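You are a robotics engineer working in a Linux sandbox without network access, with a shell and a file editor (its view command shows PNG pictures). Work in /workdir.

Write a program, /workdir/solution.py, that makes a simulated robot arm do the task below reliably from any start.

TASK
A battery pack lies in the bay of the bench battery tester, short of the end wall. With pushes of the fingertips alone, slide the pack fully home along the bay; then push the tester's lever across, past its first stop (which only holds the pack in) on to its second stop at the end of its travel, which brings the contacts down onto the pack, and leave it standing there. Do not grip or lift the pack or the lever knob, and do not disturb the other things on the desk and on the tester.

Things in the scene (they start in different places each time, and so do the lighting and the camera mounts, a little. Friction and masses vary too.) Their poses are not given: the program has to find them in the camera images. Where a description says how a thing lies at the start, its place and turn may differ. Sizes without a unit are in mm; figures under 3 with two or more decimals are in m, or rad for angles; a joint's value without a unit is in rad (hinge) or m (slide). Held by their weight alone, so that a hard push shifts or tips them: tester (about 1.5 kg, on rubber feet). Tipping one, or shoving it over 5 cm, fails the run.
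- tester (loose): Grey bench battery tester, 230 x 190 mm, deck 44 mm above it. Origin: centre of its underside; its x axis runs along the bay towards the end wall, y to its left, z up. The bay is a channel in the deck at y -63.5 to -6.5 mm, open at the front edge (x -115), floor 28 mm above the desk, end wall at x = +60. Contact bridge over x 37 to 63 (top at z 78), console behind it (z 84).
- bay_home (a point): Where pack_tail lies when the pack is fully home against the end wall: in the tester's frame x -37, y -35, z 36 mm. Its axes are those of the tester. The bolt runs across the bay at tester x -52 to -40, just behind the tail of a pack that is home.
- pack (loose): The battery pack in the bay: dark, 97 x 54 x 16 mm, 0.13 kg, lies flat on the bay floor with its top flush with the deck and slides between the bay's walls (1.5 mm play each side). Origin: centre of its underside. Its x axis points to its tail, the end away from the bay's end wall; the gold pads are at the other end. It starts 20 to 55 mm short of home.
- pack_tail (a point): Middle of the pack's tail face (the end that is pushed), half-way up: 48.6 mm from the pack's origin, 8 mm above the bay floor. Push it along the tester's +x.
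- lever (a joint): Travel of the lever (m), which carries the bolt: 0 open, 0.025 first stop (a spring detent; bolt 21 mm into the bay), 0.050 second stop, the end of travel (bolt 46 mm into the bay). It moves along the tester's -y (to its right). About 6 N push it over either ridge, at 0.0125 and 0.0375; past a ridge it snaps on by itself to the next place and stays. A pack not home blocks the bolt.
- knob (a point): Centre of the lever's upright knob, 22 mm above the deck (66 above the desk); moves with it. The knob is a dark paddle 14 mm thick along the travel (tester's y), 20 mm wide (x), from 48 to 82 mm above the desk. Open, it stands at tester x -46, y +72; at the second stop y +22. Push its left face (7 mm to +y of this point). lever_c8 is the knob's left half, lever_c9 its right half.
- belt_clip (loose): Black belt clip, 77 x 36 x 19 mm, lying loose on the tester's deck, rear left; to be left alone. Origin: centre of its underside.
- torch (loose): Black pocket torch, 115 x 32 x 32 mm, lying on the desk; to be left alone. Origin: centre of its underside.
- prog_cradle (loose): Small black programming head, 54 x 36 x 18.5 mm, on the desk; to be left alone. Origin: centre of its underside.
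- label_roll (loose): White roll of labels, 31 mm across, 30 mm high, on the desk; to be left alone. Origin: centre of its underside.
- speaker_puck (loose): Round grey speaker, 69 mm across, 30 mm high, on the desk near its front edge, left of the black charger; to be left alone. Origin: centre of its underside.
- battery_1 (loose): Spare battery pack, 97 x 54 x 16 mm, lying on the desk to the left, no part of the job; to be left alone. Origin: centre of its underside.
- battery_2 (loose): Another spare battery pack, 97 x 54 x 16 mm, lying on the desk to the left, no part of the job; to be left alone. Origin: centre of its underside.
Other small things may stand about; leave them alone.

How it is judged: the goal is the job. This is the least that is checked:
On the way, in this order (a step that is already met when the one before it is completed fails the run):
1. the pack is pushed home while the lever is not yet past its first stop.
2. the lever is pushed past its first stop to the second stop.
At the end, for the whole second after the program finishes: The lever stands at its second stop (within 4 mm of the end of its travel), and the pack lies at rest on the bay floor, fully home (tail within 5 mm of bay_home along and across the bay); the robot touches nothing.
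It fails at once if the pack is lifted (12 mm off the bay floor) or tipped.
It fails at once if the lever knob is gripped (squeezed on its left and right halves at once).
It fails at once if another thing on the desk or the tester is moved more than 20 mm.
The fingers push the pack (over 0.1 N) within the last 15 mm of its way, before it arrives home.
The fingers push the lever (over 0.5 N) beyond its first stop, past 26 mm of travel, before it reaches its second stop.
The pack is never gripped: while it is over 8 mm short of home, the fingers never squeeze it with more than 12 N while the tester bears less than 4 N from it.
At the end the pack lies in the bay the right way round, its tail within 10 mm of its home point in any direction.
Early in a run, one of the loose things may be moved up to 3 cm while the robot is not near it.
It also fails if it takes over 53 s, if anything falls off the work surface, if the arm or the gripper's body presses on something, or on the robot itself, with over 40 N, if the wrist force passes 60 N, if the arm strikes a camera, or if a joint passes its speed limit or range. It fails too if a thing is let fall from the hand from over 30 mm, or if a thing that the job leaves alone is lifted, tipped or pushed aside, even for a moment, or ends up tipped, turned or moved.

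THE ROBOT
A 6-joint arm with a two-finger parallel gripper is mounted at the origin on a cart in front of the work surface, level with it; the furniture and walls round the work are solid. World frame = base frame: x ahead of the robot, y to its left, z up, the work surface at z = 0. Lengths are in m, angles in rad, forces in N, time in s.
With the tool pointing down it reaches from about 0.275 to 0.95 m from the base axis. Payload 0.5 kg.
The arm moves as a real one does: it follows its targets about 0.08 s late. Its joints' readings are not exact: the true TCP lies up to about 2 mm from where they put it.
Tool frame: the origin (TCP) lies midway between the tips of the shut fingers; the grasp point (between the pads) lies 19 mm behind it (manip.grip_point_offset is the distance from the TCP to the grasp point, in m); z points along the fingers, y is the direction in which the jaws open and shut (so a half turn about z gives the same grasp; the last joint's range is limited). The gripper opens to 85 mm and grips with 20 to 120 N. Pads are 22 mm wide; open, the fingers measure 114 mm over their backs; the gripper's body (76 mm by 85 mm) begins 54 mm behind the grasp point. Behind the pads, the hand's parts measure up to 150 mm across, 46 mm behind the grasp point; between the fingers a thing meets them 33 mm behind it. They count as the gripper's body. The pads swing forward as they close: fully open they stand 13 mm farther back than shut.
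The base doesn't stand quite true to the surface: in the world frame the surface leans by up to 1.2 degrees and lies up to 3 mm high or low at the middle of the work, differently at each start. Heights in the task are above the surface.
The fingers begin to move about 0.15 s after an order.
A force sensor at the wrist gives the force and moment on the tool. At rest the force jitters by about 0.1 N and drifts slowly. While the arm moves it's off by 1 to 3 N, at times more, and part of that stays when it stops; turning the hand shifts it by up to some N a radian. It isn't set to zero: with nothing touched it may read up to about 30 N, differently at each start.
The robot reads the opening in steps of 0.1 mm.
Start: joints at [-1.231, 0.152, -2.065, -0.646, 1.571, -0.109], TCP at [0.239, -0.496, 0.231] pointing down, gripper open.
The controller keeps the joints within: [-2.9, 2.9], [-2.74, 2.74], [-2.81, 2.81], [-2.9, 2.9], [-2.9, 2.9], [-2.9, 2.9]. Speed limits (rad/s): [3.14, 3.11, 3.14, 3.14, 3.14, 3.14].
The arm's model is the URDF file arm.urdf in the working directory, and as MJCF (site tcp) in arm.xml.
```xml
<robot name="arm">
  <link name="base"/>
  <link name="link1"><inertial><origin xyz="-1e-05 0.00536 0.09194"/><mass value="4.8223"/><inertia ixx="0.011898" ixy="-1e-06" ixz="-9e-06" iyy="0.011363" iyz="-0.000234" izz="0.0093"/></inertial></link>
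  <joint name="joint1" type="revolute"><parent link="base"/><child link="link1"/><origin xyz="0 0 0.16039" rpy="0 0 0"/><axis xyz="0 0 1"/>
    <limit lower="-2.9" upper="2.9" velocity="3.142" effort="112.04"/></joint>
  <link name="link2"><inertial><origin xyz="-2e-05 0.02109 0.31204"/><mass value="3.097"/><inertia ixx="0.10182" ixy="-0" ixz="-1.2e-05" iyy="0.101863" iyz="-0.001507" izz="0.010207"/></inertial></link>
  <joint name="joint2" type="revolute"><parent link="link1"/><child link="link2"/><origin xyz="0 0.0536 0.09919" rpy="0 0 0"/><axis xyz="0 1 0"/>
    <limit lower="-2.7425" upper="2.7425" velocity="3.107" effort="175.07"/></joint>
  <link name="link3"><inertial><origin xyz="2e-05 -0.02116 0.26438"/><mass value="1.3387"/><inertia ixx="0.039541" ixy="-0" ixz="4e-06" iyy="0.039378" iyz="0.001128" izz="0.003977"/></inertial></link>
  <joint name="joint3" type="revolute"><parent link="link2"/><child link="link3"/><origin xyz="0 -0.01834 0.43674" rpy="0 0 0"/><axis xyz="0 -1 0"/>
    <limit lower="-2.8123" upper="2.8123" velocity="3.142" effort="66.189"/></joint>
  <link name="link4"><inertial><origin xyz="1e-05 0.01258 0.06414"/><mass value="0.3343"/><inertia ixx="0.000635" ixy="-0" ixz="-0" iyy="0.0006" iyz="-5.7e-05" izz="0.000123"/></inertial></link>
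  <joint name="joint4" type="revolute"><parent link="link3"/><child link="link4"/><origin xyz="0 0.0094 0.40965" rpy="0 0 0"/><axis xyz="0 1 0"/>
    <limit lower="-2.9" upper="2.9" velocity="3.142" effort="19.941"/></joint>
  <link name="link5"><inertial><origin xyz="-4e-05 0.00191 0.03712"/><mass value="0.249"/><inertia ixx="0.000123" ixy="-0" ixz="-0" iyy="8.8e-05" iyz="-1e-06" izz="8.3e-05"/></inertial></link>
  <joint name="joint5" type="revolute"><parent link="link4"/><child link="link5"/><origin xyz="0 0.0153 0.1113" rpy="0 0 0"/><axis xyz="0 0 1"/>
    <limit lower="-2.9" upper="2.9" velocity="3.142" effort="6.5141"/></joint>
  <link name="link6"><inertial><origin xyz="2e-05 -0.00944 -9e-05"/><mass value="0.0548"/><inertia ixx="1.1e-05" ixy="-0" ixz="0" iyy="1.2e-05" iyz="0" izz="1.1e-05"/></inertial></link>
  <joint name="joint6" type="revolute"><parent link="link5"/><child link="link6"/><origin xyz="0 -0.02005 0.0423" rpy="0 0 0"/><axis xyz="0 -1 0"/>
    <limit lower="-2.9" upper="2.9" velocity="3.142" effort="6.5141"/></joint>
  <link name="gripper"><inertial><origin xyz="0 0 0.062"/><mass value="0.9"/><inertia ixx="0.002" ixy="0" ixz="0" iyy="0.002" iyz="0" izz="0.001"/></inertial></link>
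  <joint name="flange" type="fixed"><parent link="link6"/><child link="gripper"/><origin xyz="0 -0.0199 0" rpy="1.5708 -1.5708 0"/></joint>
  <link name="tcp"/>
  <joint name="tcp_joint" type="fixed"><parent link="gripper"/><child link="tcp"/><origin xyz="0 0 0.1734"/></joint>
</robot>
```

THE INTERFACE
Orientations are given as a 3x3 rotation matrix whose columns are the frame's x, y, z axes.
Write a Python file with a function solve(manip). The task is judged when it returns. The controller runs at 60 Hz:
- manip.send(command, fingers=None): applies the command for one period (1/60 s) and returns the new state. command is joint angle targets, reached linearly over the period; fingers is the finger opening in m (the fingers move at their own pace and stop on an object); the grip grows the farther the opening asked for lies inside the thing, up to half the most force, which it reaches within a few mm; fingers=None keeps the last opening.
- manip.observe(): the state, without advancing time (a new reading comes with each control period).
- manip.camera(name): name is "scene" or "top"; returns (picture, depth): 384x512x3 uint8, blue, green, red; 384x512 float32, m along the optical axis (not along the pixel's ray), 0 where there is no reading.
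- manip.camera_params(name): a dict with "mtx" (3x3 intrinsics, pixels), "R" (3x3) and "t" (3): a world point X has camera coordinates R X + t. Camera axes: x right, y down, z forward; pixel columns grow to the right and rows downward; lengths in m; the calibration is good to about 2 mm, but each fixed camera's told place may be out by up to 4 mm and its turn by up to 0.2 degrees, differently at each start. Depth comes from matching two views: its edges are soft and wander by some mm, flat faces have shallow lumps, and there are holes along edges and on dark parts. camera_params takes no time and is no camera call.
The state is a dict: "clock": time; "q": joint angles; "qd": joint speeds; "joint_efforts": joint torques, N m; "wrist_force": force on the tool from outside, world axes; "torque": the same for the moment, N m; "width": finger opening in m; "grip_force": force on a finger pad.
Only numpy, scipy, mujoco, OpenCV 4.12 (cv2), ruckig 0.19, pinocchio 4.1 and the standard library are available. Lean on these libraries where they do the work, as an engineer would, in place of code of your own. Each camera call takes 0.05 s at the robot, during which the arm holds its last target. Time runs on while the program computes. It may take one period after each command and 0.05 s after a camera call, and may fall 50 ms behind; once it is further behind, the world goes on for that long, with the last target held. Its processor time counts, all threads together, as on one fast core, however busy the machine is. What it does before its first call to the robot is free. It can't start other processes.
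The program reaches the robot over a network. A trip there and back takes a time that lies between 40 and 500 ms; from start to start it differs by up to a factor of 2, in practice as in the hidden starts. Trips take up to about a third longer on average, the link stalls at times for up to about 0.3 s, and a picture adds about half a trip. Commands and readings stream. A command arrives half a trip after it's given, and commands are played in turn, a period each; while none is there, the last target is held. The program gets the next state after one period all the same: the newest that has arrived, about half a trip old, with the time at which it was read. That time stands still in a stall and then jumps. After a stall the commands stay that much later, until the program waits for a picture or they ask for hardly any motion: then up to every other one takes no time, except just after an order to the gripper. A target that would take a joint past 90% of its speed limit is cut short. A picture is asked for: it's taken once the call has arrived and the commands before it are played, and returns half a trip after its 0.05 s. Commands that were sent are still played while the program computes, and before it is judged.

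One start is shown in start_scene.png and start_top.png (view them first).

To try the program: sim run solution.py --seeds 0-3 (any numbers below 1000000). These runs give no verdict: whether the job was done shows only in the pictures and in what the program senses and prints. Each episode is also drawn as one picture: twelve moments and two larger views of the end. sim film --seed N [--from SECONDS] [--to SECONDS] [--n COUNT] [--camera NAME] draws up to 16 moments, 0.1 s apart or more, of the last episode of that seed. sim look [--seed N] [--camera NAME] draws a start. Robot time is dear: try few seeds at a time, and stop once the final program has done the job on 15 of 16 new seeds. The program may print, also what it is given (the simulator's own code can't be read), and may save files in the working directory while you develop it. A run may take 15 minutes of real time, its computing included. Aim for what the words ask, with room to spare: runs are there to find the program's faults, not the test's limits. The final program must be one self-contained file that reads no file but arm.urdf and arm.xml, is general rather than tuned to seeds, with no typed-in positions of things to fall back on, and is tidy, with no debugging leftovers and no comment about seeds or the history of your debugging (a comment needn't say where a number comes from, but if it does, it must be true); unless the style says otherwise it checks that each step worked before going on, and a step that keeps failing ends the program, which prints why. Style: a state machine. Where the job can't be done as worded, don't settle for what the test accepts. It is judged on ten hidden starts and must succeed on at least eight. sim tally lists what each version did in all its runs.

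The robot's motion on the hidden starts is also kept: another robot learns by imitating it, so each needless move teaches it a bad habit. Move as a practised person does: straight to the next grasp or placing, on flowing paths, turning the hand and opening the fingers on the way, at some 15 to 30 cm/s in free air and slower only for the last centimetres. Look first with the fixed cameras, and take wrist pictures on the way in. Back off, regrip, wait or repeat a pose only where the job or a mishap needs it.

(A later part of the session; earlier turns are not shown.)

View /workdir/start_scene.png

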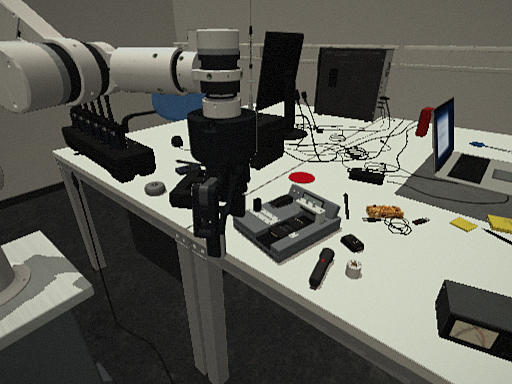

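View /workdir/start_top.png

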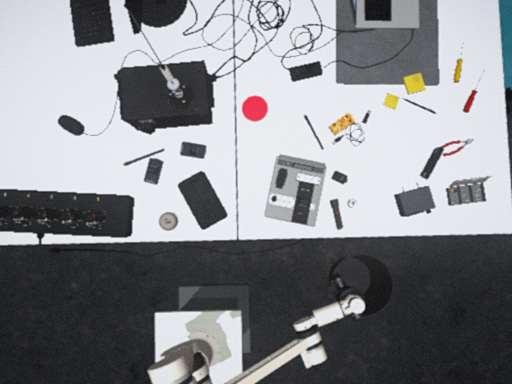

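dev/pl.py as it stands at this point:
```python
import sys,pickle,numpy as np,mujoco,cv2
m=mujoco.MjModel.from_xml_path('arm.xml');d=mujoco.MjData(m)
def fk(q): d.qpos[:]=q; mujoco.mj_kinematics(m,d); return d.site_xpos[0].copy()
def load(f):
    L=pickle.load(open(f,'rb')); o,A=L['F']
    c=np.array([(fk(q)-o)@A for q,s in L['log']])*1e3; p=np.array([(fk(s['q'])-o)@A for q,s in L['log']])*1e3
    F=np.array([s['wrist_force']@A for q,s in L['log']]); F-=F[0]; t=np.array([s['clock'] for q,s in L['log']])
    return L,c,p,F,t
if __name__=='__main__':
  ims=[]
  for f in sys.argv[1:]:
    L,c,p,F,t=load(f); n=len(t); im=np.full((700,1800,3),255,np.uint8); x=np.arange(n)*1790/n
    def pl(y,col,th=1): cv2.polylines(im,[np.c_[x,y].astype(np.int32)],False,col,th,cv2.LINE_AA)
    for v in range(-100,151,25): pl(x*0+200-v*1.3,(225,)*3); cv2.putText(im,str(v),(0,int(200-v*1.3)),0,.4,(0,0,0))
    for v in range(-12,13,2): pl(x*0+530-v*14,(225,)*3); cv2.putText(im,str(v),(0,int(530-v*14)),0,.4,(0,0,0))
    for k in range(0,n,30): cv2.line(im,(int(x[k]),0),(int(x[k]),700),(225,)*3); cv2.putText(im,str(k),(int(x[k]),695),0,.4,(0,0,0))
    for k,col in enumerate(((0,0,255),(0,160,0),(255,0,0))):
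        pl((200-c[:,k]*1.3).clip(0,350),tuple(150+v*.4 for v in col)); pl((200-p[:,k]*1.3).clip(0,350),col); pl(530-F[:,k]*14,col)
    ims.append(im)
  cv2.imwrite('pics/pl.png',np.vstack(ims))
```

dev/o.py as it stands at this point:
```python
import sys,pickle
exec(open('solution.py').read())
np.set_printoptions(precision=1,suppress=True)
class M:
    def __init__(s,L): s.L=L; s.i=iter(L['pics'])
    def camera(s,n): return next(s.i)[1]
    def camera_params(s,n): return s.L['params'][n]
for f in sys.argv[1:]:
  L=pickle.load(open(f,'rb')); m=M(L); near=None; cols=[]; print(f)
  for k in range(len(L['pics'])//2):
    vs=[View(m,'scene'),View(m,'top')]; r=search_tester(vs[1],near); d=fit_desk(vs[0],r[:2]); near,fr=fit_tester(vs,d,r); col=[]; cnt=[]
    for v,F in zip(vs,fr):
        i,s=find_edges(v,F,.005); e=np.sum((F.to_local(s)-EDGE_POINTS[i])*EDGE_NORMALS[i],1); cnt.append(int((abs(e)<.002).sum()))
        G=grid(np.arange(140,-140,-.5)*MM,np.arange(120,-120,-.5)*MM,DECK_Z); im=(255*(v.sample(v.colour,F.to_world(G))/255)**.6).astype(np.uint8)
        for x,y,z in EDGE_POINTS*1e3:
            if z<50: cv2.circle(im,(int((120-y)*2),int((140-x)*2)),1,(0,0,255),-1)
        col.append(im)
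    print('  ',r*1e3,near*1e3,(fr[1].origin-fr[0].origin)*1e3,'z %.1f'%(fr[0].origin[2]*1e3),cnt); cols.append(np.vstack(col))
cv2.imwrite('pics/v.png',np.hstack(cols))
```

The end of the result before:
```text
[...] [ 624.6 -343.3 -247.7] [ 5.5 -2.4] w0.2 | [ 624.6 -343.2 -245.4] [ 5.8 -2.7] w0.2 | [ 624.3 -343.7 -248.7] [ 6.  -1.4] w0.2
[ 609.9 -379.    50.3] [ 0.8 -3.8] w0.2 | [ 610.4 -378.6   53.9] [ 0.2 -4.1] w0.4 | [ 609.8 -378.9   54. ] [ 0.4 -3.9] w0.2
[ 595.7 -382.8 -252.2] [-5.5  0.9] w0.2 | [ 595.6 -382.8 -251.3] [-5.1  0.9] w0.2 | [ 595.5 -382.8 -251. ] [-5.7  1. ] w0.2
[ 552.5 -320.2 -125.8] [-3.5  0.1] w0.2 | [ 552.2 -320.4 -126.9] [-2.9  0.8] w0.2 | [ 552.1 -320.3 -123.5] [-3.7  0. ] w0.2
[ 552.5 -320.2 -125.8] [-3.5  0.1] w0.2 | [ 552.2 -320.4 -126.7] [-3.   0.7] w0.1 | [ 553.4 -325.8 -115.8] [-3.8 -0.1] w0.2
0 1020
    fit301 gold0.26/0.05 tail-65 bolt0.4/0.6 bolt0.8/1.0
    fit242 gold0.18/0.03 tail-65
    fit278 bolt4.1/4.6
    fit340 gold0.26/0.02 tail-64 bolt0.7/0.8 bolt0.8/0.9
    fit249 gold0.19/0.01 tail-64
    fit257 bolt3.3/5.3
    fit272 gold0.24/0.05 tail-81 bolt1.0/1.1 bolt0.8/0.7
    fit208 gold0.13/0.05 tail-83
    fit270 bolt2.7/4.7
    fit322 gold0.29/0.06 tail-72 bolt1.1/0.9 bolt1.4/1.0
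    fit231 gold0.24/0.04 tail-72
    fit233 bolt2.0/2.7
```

```bash
cd /workdir; sim run solution.py --seeds 200-207 | grep -v -e drawn -e printed:
```

```text
seed 200: ran (10.78 s, 0.23 s of it while the program computed)
  peaks (forces smoothed over 0.04 s; joint_speed as a share of its limit): {'wrist_N': 11.13, 'joint_speed': 0.15}
    End wall felt +1.1 mm from where it was seen.
    The pushes moved the tester 0.1 mm and +0.2 deg.
    Done: the pack is home and the lever stands at its second stop.
seed 201: ran (10.44 s, 0.33 s of it while the program computed)
  peaks (forces smoothed over 0.04 s; joint_speed as a share of its limit): {'wrist_N': 11.45, 'joint_speed': 0.16}
    End wall felt -2.0 mm from where it was seen.
    The pushes moved the tester 0.6 mm and +0.1 deg.
    Done: the pack is home and the lever stands at its second stop.
seed 202: ran (11.22 s, 0.38 s of it while the program computed)
  peaks (forces smoothed over 0.04 s; joint_speed as a share of its limit): {'wrist_N': 11.77, 'joint_speed': 0.18}
    End wall felt +0.2 mm from where it was seen.
    The pushes moved the tester 0.3 mm and +0.1 deg.
    Done: the pack is home and the lever stands at its second stop.
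seed 203: ran (10.03 s, 0.28 s of it while the program computed)
  peaks (forces smoothed over 0.04 s; joint_speed as a share of its limit): {'wrist_N': 11.64, 'joint_speed': 0.15}
    End wall felt -6.0 mm from where it was seen.
    The pushes moved the tester 0.6 mm and -0.2 deg.
    Done: the pack is home and the lever stands at its second stop.
seed 204: ran (12.17 s, 0.56 s of it while the program computed)
  peaks (forces smoothed over 0.04 s; joint_speed as a share of its limit): {'wrist_N': 25.71, 'joint_speed': 0.16}
    PUSH_PACK failed: the hand met something with 37 N
    PUSH_PACK failed: the hand met something with 39 N
    PUSH_PACK failed: the hand met something with 47 N
    Giving up after 3 failures.
seed 205: ran (17.6 s, 0.47 s of it while the program computed)
  peaks (forces smoothed over 0.04 s; joint_speed as a share of its limit): {'wrist_N': 13.6, 'joint_speed': 0.15}
    PUSH_PACK failed: the end wall was not felt
    End wall felt +2.9 mm from where it was seen.
    The pushes moved the tester 0.4 mm and +0.1 deg.
    Done: the pack is home and the lever stands at its second stop.
seed 206: ran (10.59 s, 0.29 s of it while the program computed)
  peaks (forces smoothed over 0.04 s; joint_speed as a share of its limit): {'wrist_N': 17.6, 'joint_speed': 0.17}
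    End wall felt +0.3 mm from where it was seen.
    The pushes moved the tester 0.1 mm and +0.1 deg.
    Done: the pack is home and the lever stands at its second stop.
seed 207: ran (10.34 s, 0.28 s of it while the program computed)
  peaks (forces smoothed over 0.04 s; joint_speed as a share of its limit): {'wrist_N': 11.33, 'joint_speed': 0.16}
    End wall felt -0.9 mm from where it was seen.
    The pushes moved the tester 0.5 mm and +0.1 deg.
    Done: the pack is home and the lever stands at its second stop.
8 run
```

```bash
cd /workdir; mv logs/* old; cat solution.py dev/logwrap.py > dev/x.py; sim run dev/x.py --seeds 204-205; python dev/pl.py logs/*; python dev/o.py logs/*;  sim tally | tail -2
```

View /workdir/pics/pl.png

```text
seed 204: ran (11.95 s, 0.38 s of it while the program computed)
  peaks (forces smoothed over 0.04 s; joint_speed as a share of its limit): {'wrist_N': 24.71, 'joint_speed': 0.16}
  printed:
    pose [ 635.8 -296.7 -167.6] tail None xerr 0.0
    pose [ 636.  -296.6 -165.1] tail -91.0 xerr 0.0
    PUSH_PACK failed: the hand met something with 21 N
    pose [ 638.6 -297.3 -158.8] tail -91.0 xerr 0.0
    pose [ 638.3 -297.3 -159.5] tail -90.0 xerr 0.0
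    PUSH_PACK failed: the hand met something with 40 N
    pose [ 642.3 -298.1 -145.8] tail -89.0 xerr 0.0
    pose [ 642.2 -297.9 -146.9] tail -89.0 xerr 0.0
    PUSH_PACK failed: the hand met something with 45 N
    Giving up after 3 failures.
    /workdir/logs/1799221784.556.pkl
seed 205: ran (17.49 s, 0.35 s of it while the program computed)
  peaks (forces smoothed over 0.04 s; joint_speed as a share of its limit): {'wrist_N': 11.74, 'joint_speed': 0.15}
  printed:
    pose [ 585.5 -317.9 -188.3] tail None xerr 0.0
    pose [ 572.1 -315.1 -188.1] tail -77.0 xerr 0.0
    PUSH_PACK failed: the end wall was not felt
    pose [ 585.5 -318.  -188.1] tail -77.0 xerr 0.0
    pose [ 585.1 -317.9 -189.7] tail -45.0 xerr 0.0
    End wall felt +2.7 mm from where it was seen.
    pose [ 584.9 -317.7 -187.8] tail -45.0 xerr 2.7
    The pushes moved the tester 0.3 mm and +0.1 deg.
    Done: the pack is home and the lever stands at its second stop.
    /workdir/logs/1799221794.845.pkl
seed 204 drawn, picture: /workdir/pics/film_40_204.png
seed 205 drawn, picture: /workdir/pics/film_40_205.png
2 run
logs/1799221784.556.pkl
   [ 638.  -302.  -174.5] [ 635.8 -296.7 -167.8] [ 1.4 -1.2 -0. ] z -3.1 [112, 186]
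   [ 647.8 -300.7 -174.5] [ 635.9 -296.6 -165.6] [ 1.5 -1.1 -0. ] z -2.9 [93, 144]
   [ 647.9 -300.6 -174.5] [ 638.6 -297.3 -158.9] [ 1.1 -1.3 -0. ] z -3.1 [106, 140]
   [ 650.6 -301.3 -174.5] [ 638.3 -297.3 -159.7] [ 1.4 -1.2 -0. ] z -3.1 [95, 143]
   [ 650.3 -301.3 -174.5] [ 642.3 -298.1 -145.9] [ 0.4 -1.2 -0. ] z -3.2 [109, 135]
   [ 654.3 -302.1 -174.5] [ 642.  -297.9 -146.2] [ 0.7 -1.5 -0. ] z -3.2 [95, 141]
logs/1799221794.845.pkl
   [ 590.  -318.  -174.5] [ 585.5 -317.9 -188.2] [3.1 1.4 0. ] z 3.6 [68, 188]
   [ 597.5 -321.9 -174.5] [ 605.5 -321.1 -186.1] [-24.9   5.8  -0.1] z 3.5 [63, 153]
   [ 593.5 -317.1 -174.5] [ 585.5 -318.  -188.1] [2.9 1.3 0. ] z 3.5 [102, 127]
   [ 597.5 -322.  -174.5] [ 585.2 -317.8 -189.6] [3.4 1.1 0. ] z 3.5 [86, 141]
   [ 589.2 -321.8 -174.5] [ 584.9 -317.7 -187.8] [3.3 1.5 0. ] z 3.5 [114, 131]
version 10, solution.py as it stands: 8 runs, on seeds 200-207; peak wrist force 26 N, highest fall 0 mm, largest shift of a thing to be left alone 7 mm
version 11, dev/x.py: 2 runs, on seeds 204-205; peak wrist force 25 N, highest fall 0 mm, largest shift of a thing to be left alone 7 mm
```

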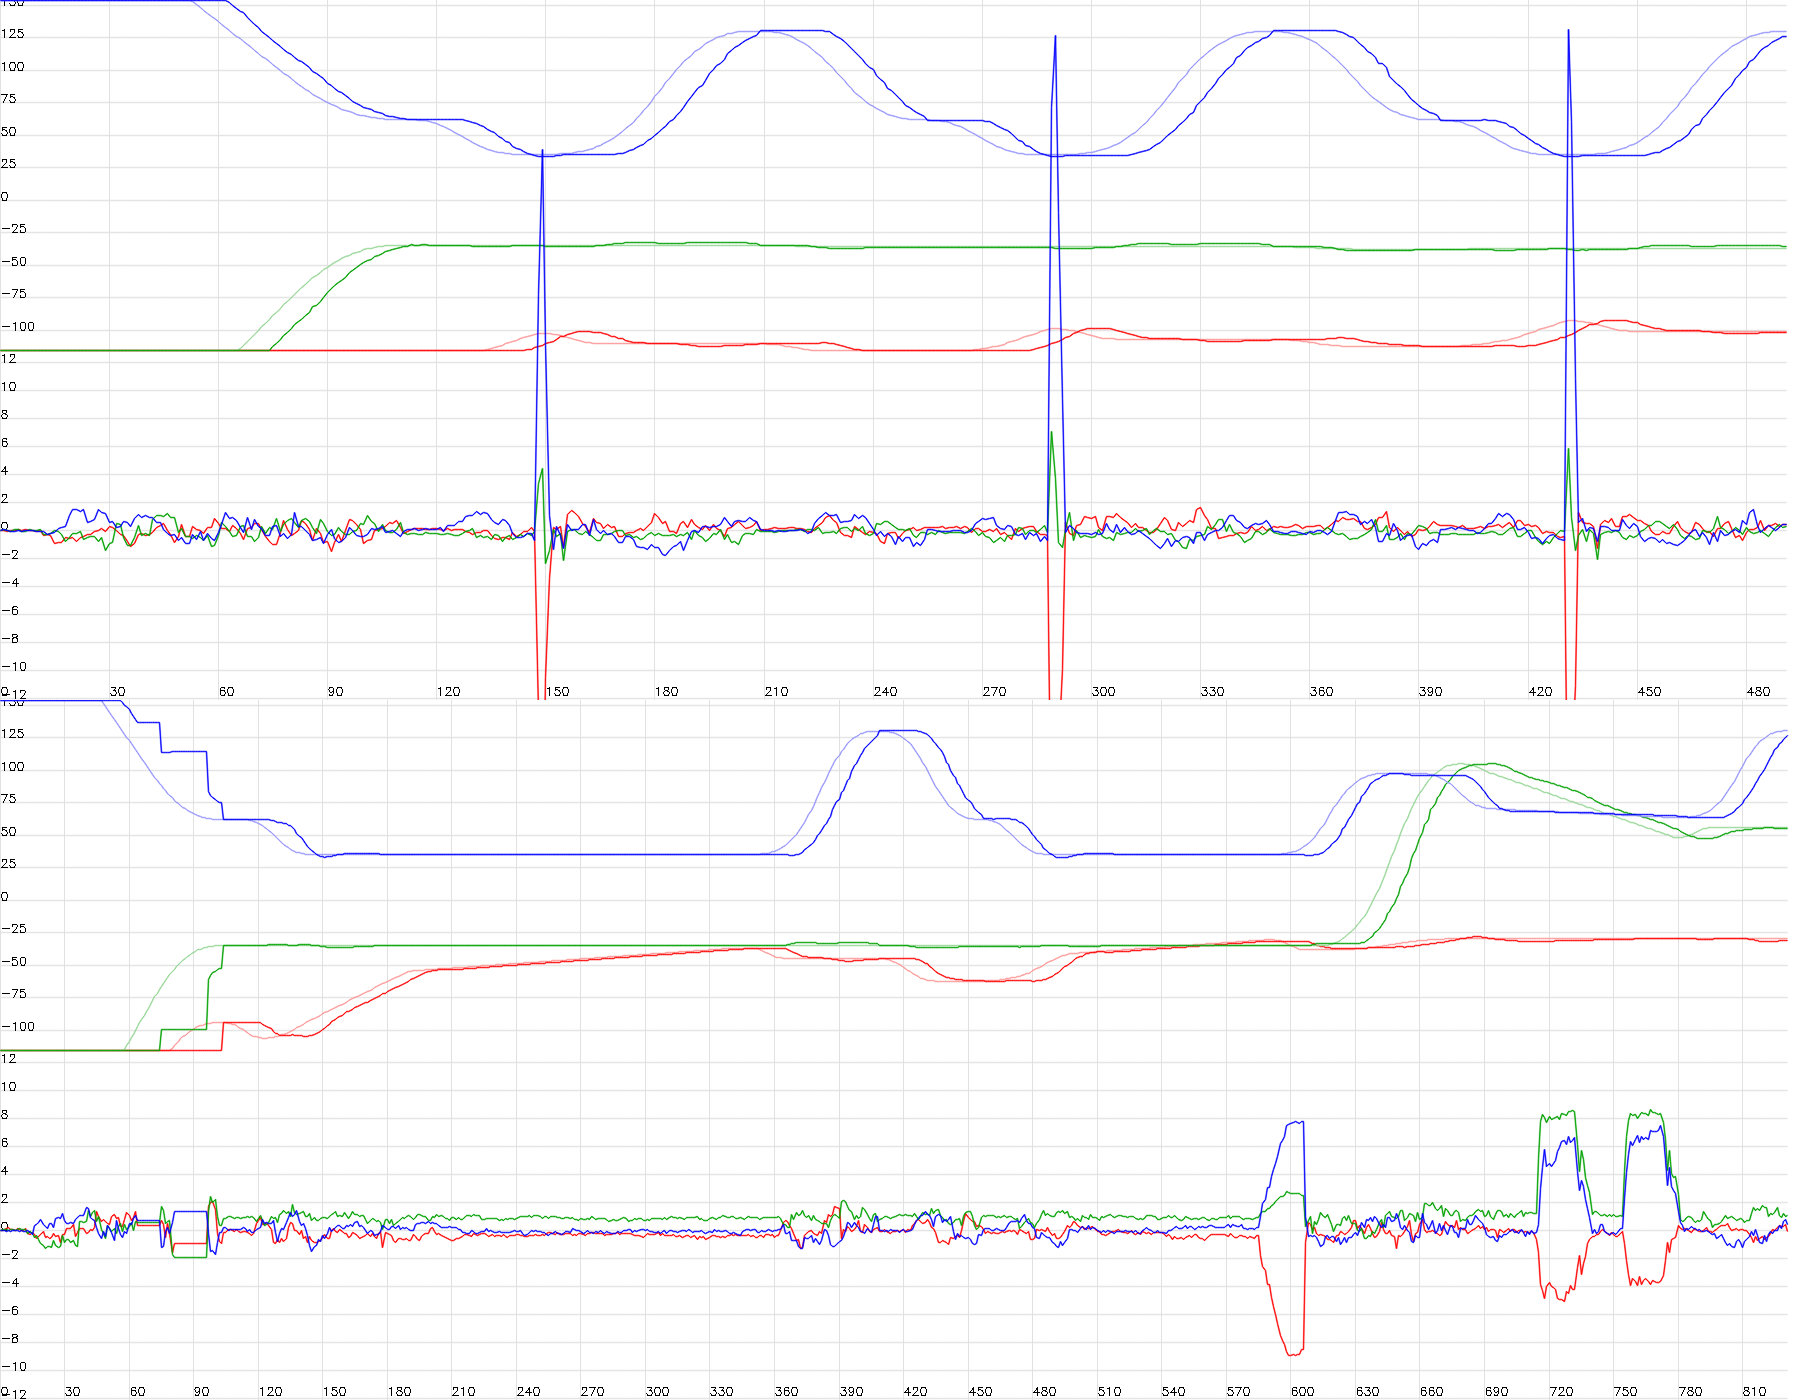

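```bash
cd /workdir; cat > dev/h.py <<'E'
import sys,pickle,glob
exec(open('solution.py').read())
np.set_printoptions(precision=1,suppress=True,linewidth=200)
m=mujoco.MjModel.from_xml_path('arm.xml');dd=mujoco.MjData(m)
class M:
    def __init__(s,L): s.L=L; s.i=iter(L['pics'])
    def camera(s,n): return next(s.i)[1]
    def camera_params(s,n): return s.L['params'][n]
ims=[];seen=set()
for f in sorted(glob.glob('old/*')+glob.glob('logs/*'))[2:]:
    L=pickle.load(open(f,'rb')); key=L['params']['top']['t'][0]
    if key in seen: continue
    seen.add(key); mm=M(L); v0=[View(mm,'scene'),View(mm,'top')]; v=View(mm,'scene'); k=L['pics'][2][2]
    dd.qpos[:]=L['log'][k][1]['q']; mujoco.mj_kinematics(m,dd); p=dd.site_xpos[0].copy(); A=dd.site_xmat[0].reshape(3,3)
    o=L['F'][0]; print(f,[round(fit_desk(x,o[:2]).frame(*o[:2],0).origin[2]*1e3,1) for x in v0],o*1e3)
    cam=-v.R.T@v.t; d=cam-p; up=-A[:,2]; d-=up*(d@up); d/=np.linalg.norm(d); side=np.cross(up,d)
    h,s=np.mgrid[300:-20:-.33,-70:70:.33]/1e3
    P=p+h[...,None]*up+s[...,None]*side
    im=(255*(v.sample(v.colour,P,cv2.INTER_CUBIC).clip(0,255)/255)**.55).astype(np.uint8)
    for z in range(0,300,20): cv2.line(im,(0,int((300-z)/.33)),(420 if z==0 else 40,int((300-z)/.33)),(0,0,255)); cv2.putText(im,str(z),(0,int((300-z)/.33)),0,.5,(0,0,255))
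    ims.append(im)
ims+=[ims[0]*0]*(10-len(ims))
cv2.imwrite('pics/h.png',np.vstack([np.hstack(ims[:5]),np.hstack(ims[5:10])]))
E
python dev/h.py
```

View /workdir/pics/v.png

View /workdir/pics/h.png

```text
old/1799220352.972.pkl [np.float64(-1.7), np.float64(-0.7)] [ 612.5 -274.7   -1.7]
old/1799220353.357.pkl [np.float64(2.2), np.float64(9.5)] [ 574.3 -353.2    2.2]
old/1799220671.177.pkl [np.float64(-3.8), np.float64(-4.1)] [ 624.6 -343.2   -3.7]
old/1799220788.991.pkl [np.float64(-3.2), np.float64(-3.1)] [ 610.4 -378.6   -3.3]
old/1799220842.336.pkl [np.float64(2.5), np.float64(-2.4)] [ 595.6 -382.7    2.6]
old/1799220891.307.pkl [np.float64(-3.3), np.float64(-7.4)] [ 552.1 -320.4   -2.9]
old/1799221357.668.pkl [np.float64(1.3), np.float64(-0.3)] [ 555.7 -353.6    1.3]
```

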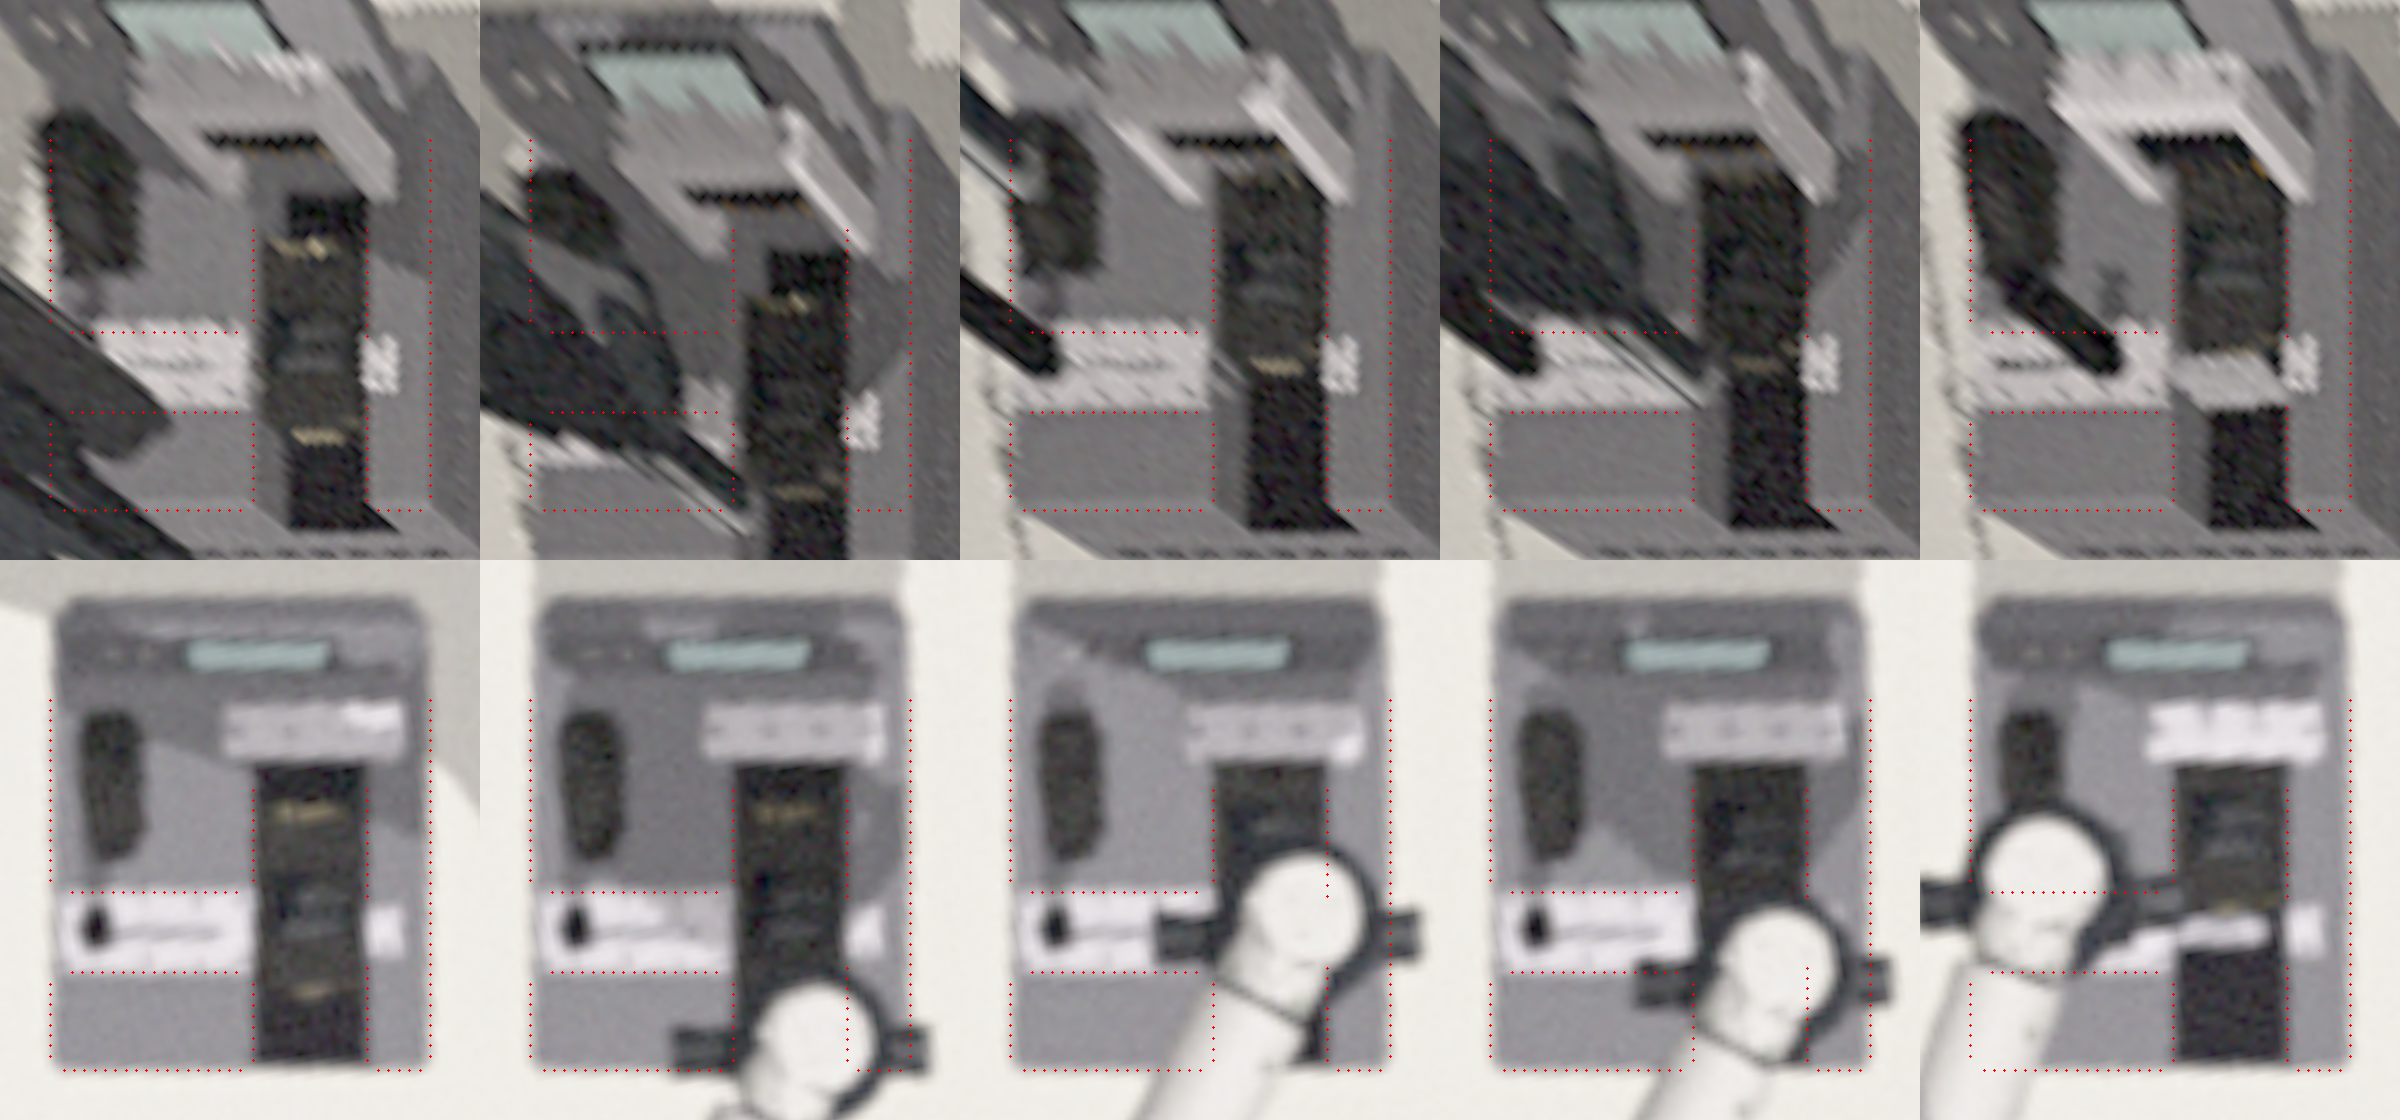

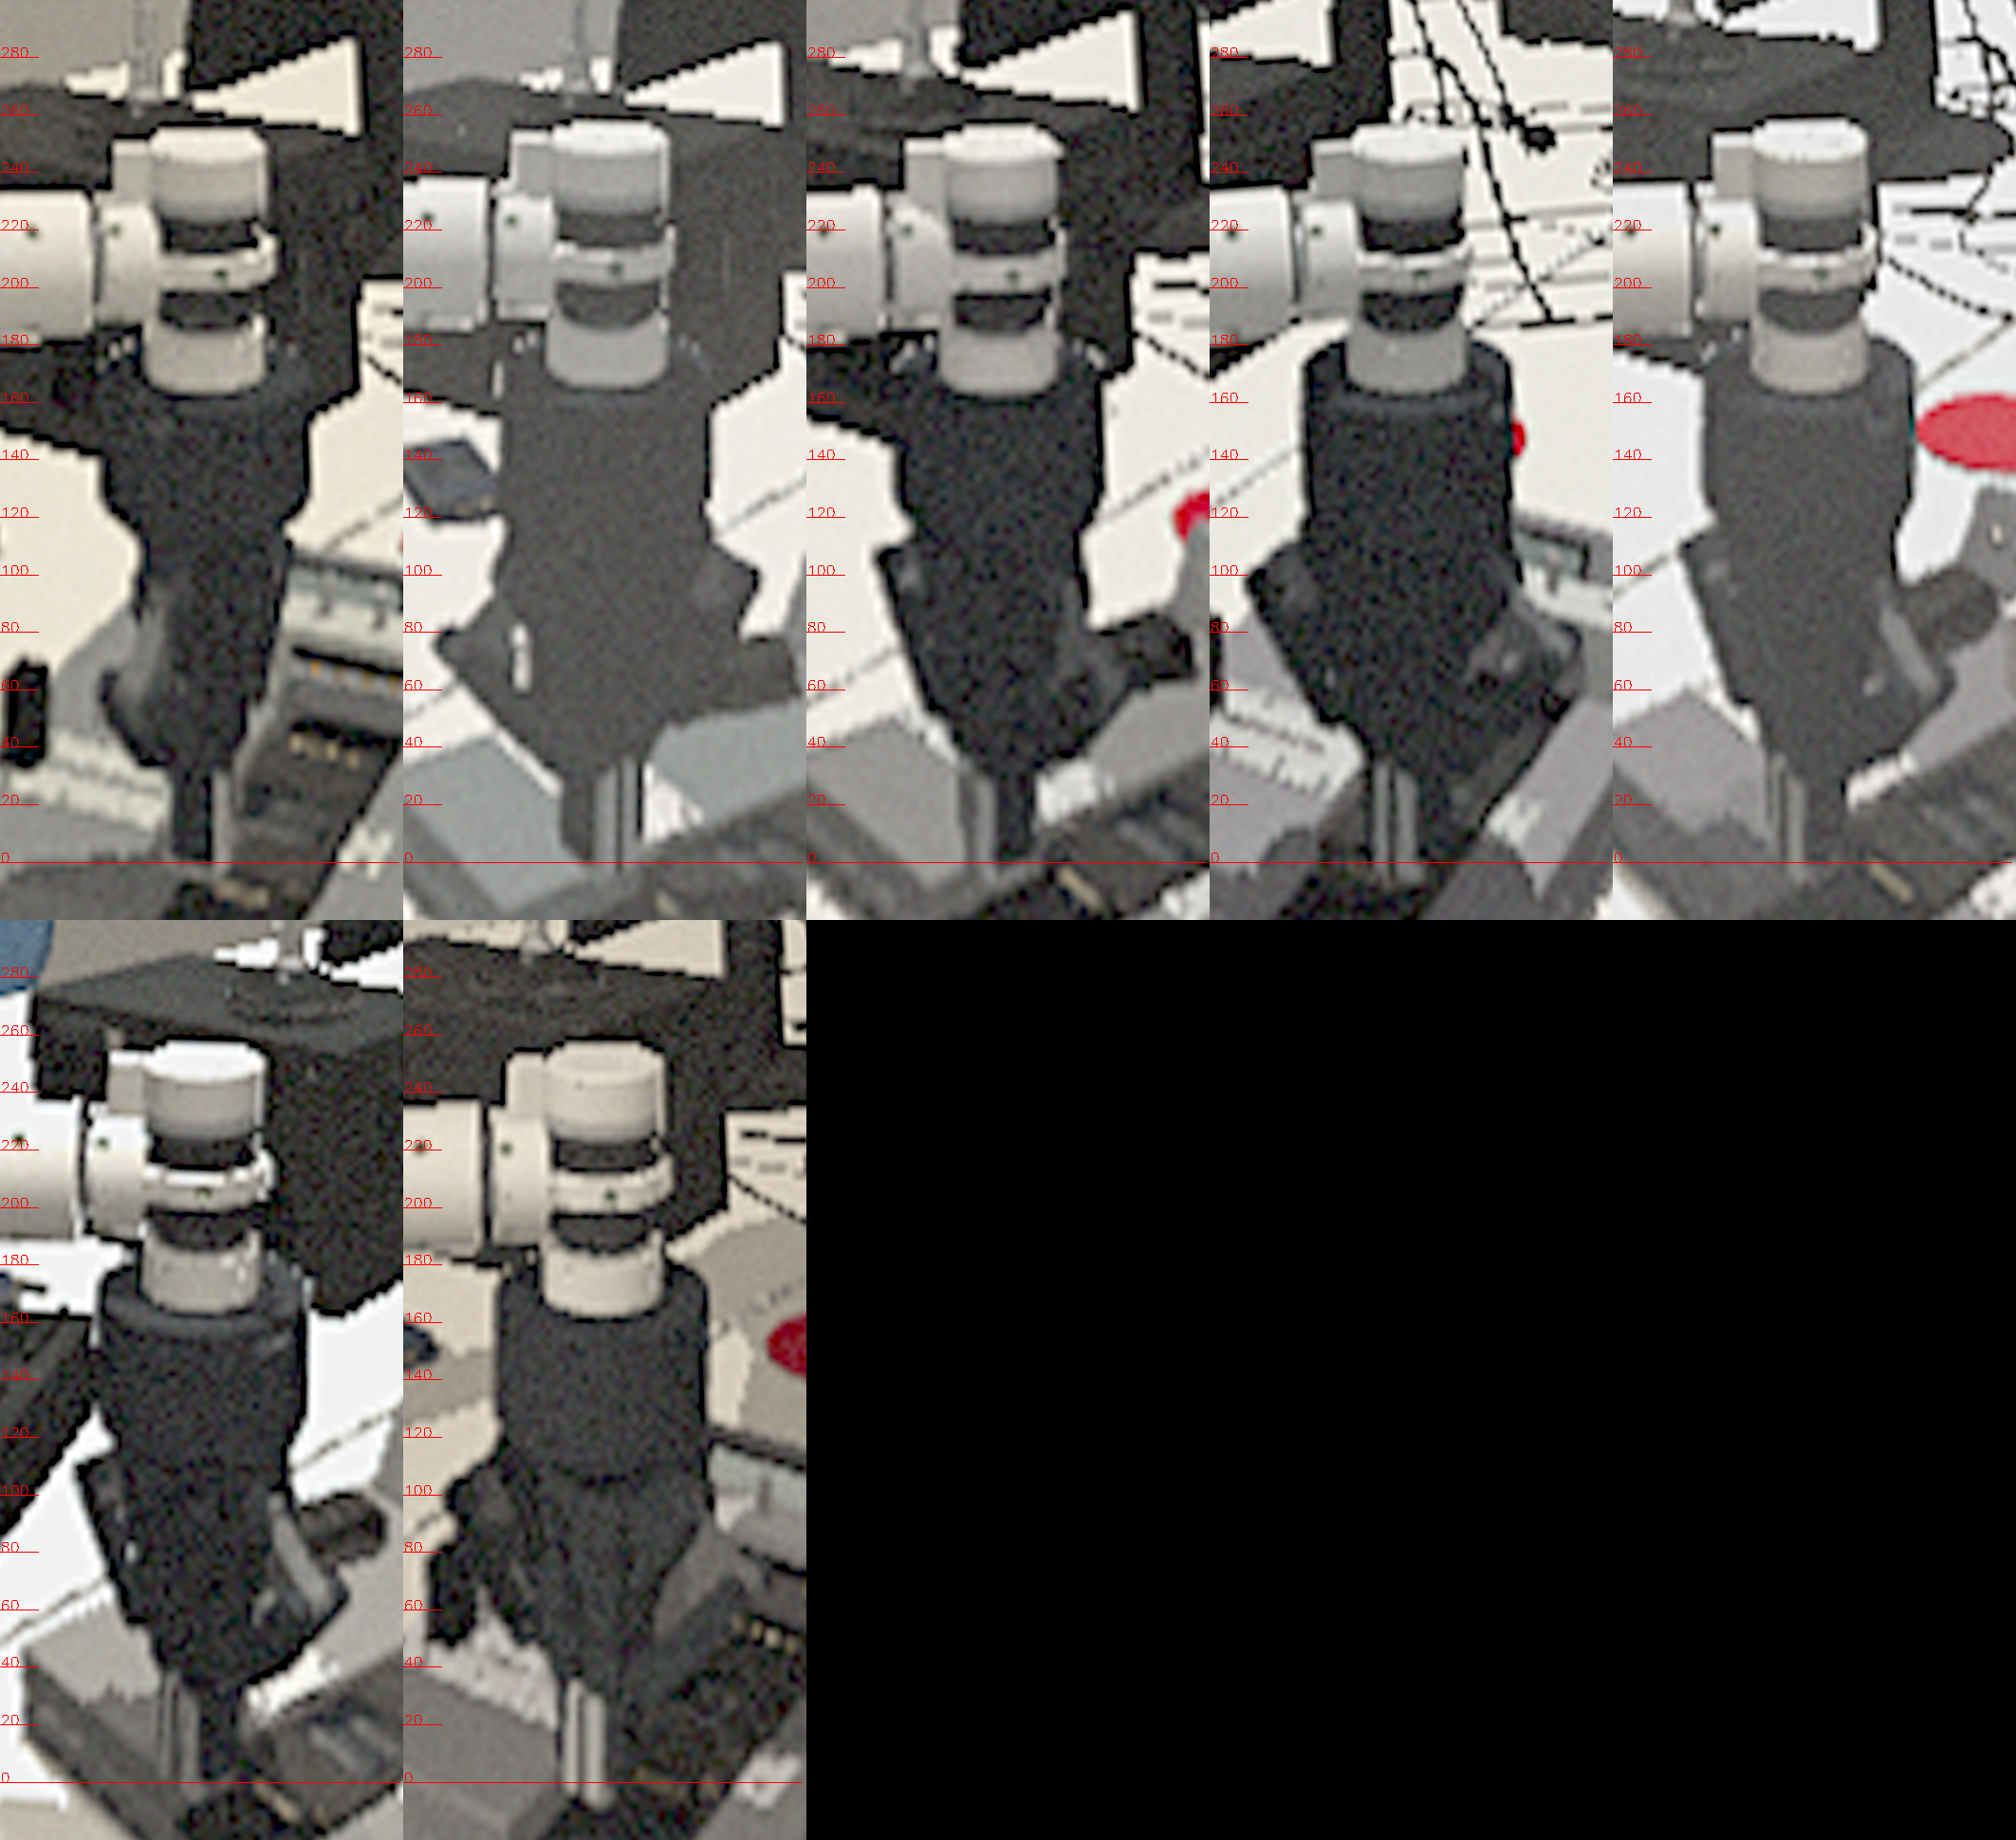

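```bash
cd /workdir; mv logs/* old; cat > dev/h.py <<'E'
import sys,pickle,glob
sys.path.insert(0,'dev')
from pl import load
exec(open('solution.py').read())
np.set_printoptions(precision=1,suppress=True,linewidth=200)
m=mujoco.MjModel.from_xml_path('arm.xml');dd=mujoco.MjData(m)
class M:
    def __init__(s,L): s.L=L; s.i=iter(L['pics'])
    def camera(s,n): return next(s.i)[1]
    def camera_params(s,n): return s.L['params'][n]
ims=[];seen=set()
for f in sorted(glob.glob('old/*'))[2:]:
    L=pickle.load(open(f,'rb')); key=L['params']['top']['t'][0]
    if key in seen: continue
    seen.add(key); mm=M(L); v0=[View(mm,'scene'),View(mm,'top')]; v=View(mm,'scene'); top=View(mm,'top'); k=L['pics'][2][2]
    dd.qpos[:]=L['log'][k][1]['q']; mujoco.mj_kinematics(m,dd); p=dd.site_xpos[0].copy(); A=dd.site_xmat[0].reshape(3,3)
    o=L['F'][0]
    cam=-v.R.T@v.t; d=cam-p; up=-A[:,2]; d-=up*(d@up); d/=np.linalg.norm(d); side=np.cross(up,d)
    h,s=np.mgrid[155:245:.25,-6:6.1:2]/1e3
    g=v.sample(v.grey,p+h[...,None]*up+s[...,None]*side+.021*d).mean(1); sl=ndimage.gaussian_filter1d(g,4,order=1); hh=h[:,0]*1e3
    e=[hh[abs(hh-c)<6][(sg*sl)[abs(hh-c)<6].argmax()] for c,sg in ((171,1),(193,-1),(207,1),(220,-1),(231,1))]
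    r=search_tester(v0[1],None); dk=fit_desk(v0[0],r[:2]); pose,fr=fit_tester(v0,dk,r)
    print(f,np.array([fit_desk(x,o[:2]).frame(*o[:2],0).origin[2]*1e3 for x in v0]),np.array(e),'%.1f'%np.mean(e), 'tail top only',find_tail([v0[1]],[fr[1]]),find_tail([top],[fr[1]]),find_tail(v0,fr))
    x,y=np.mgrid[60:-60:-.3,60:-60:-.3]/1e3
    im=(255*(top.sample(top.colour,p+.251*up+np.dstack([x,y,0*x]),cv2.INTER_CUBIC).clip(0,255)/255)**.8).astype(np.uint8); cv2.circle(im,(200,200),70,(0,0,255))
    ims.append(im)
ims+=[ims[0]*0]*(10-len(ims))
cv2.imwrite('pics/h.png',np.vstack([np.hstack(ims[:5]),np.hstack(ims[5:10])]))
E
python dev/h.py
```

View /workdir/pics/h.png

```text
old/1799220668.142.pkl [2.2 9.5] [174.2 193.2 209.  219.8 233. ] 205.8 tail top only -0.06399999999999996 -0.06299999999999996 -0.06399999999999996
old/1799220668.699.pkl [-1.7 -0.7] [171.2 189.5 204.8 217.5 229. ] 202.4 tail top only -0.07999999999999997 -0.08099999999999997 -0.08099999999999997
old/1799220671.177.pkl [-3.8 -4.1] [172.  190.  205.8 217.  229.5] 202.8 tail top only -0.07099999999999997 -0.06999999999999997 -0.07199999999999997
old/1799220788.991.pkl [-3.2 -3.1] [173.  192.  206.5 218.5 231. ] 204.2 tail top only -0.08799999999999998 -0.08899999999999998 -0.08899999999999998
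old/1799220842.336.pkl [ 2.5 -2.4] [173.2 191.8 207.2 219.2 232. ] 204.7 tail top only -0.06999999999999997 None -0.07099999999999997
old/1799220891.307.pkl [-3.3 -7.4] [173.  192.  207.  219.  231.2] 204.4 tail top only -0.08799999999999998 None -0.09099999999999998
old/1799221357.668.pkl [ 1.3 -0.3] [172.  191.2 206.8 218.5 230.5] 203.8 tail top only -0.06499999999999996 -0.06499999999999996 -0.06499999999999996
old/1799221784.556.pkl [-3.1  1.3] [171.  189.  205.  217.5 229.2] 202.3 tail top only -0.09099999999999998 -0.09099999999999998 -0.09099999999999998
old/1799221794.845.pkl [ 3.6 -1.8] [176.2 194.8 210.8 221.8 234.8] 207.7 tail top only -0.07699999999999997 -0.07699999999999997 -0.07699999999999997
```

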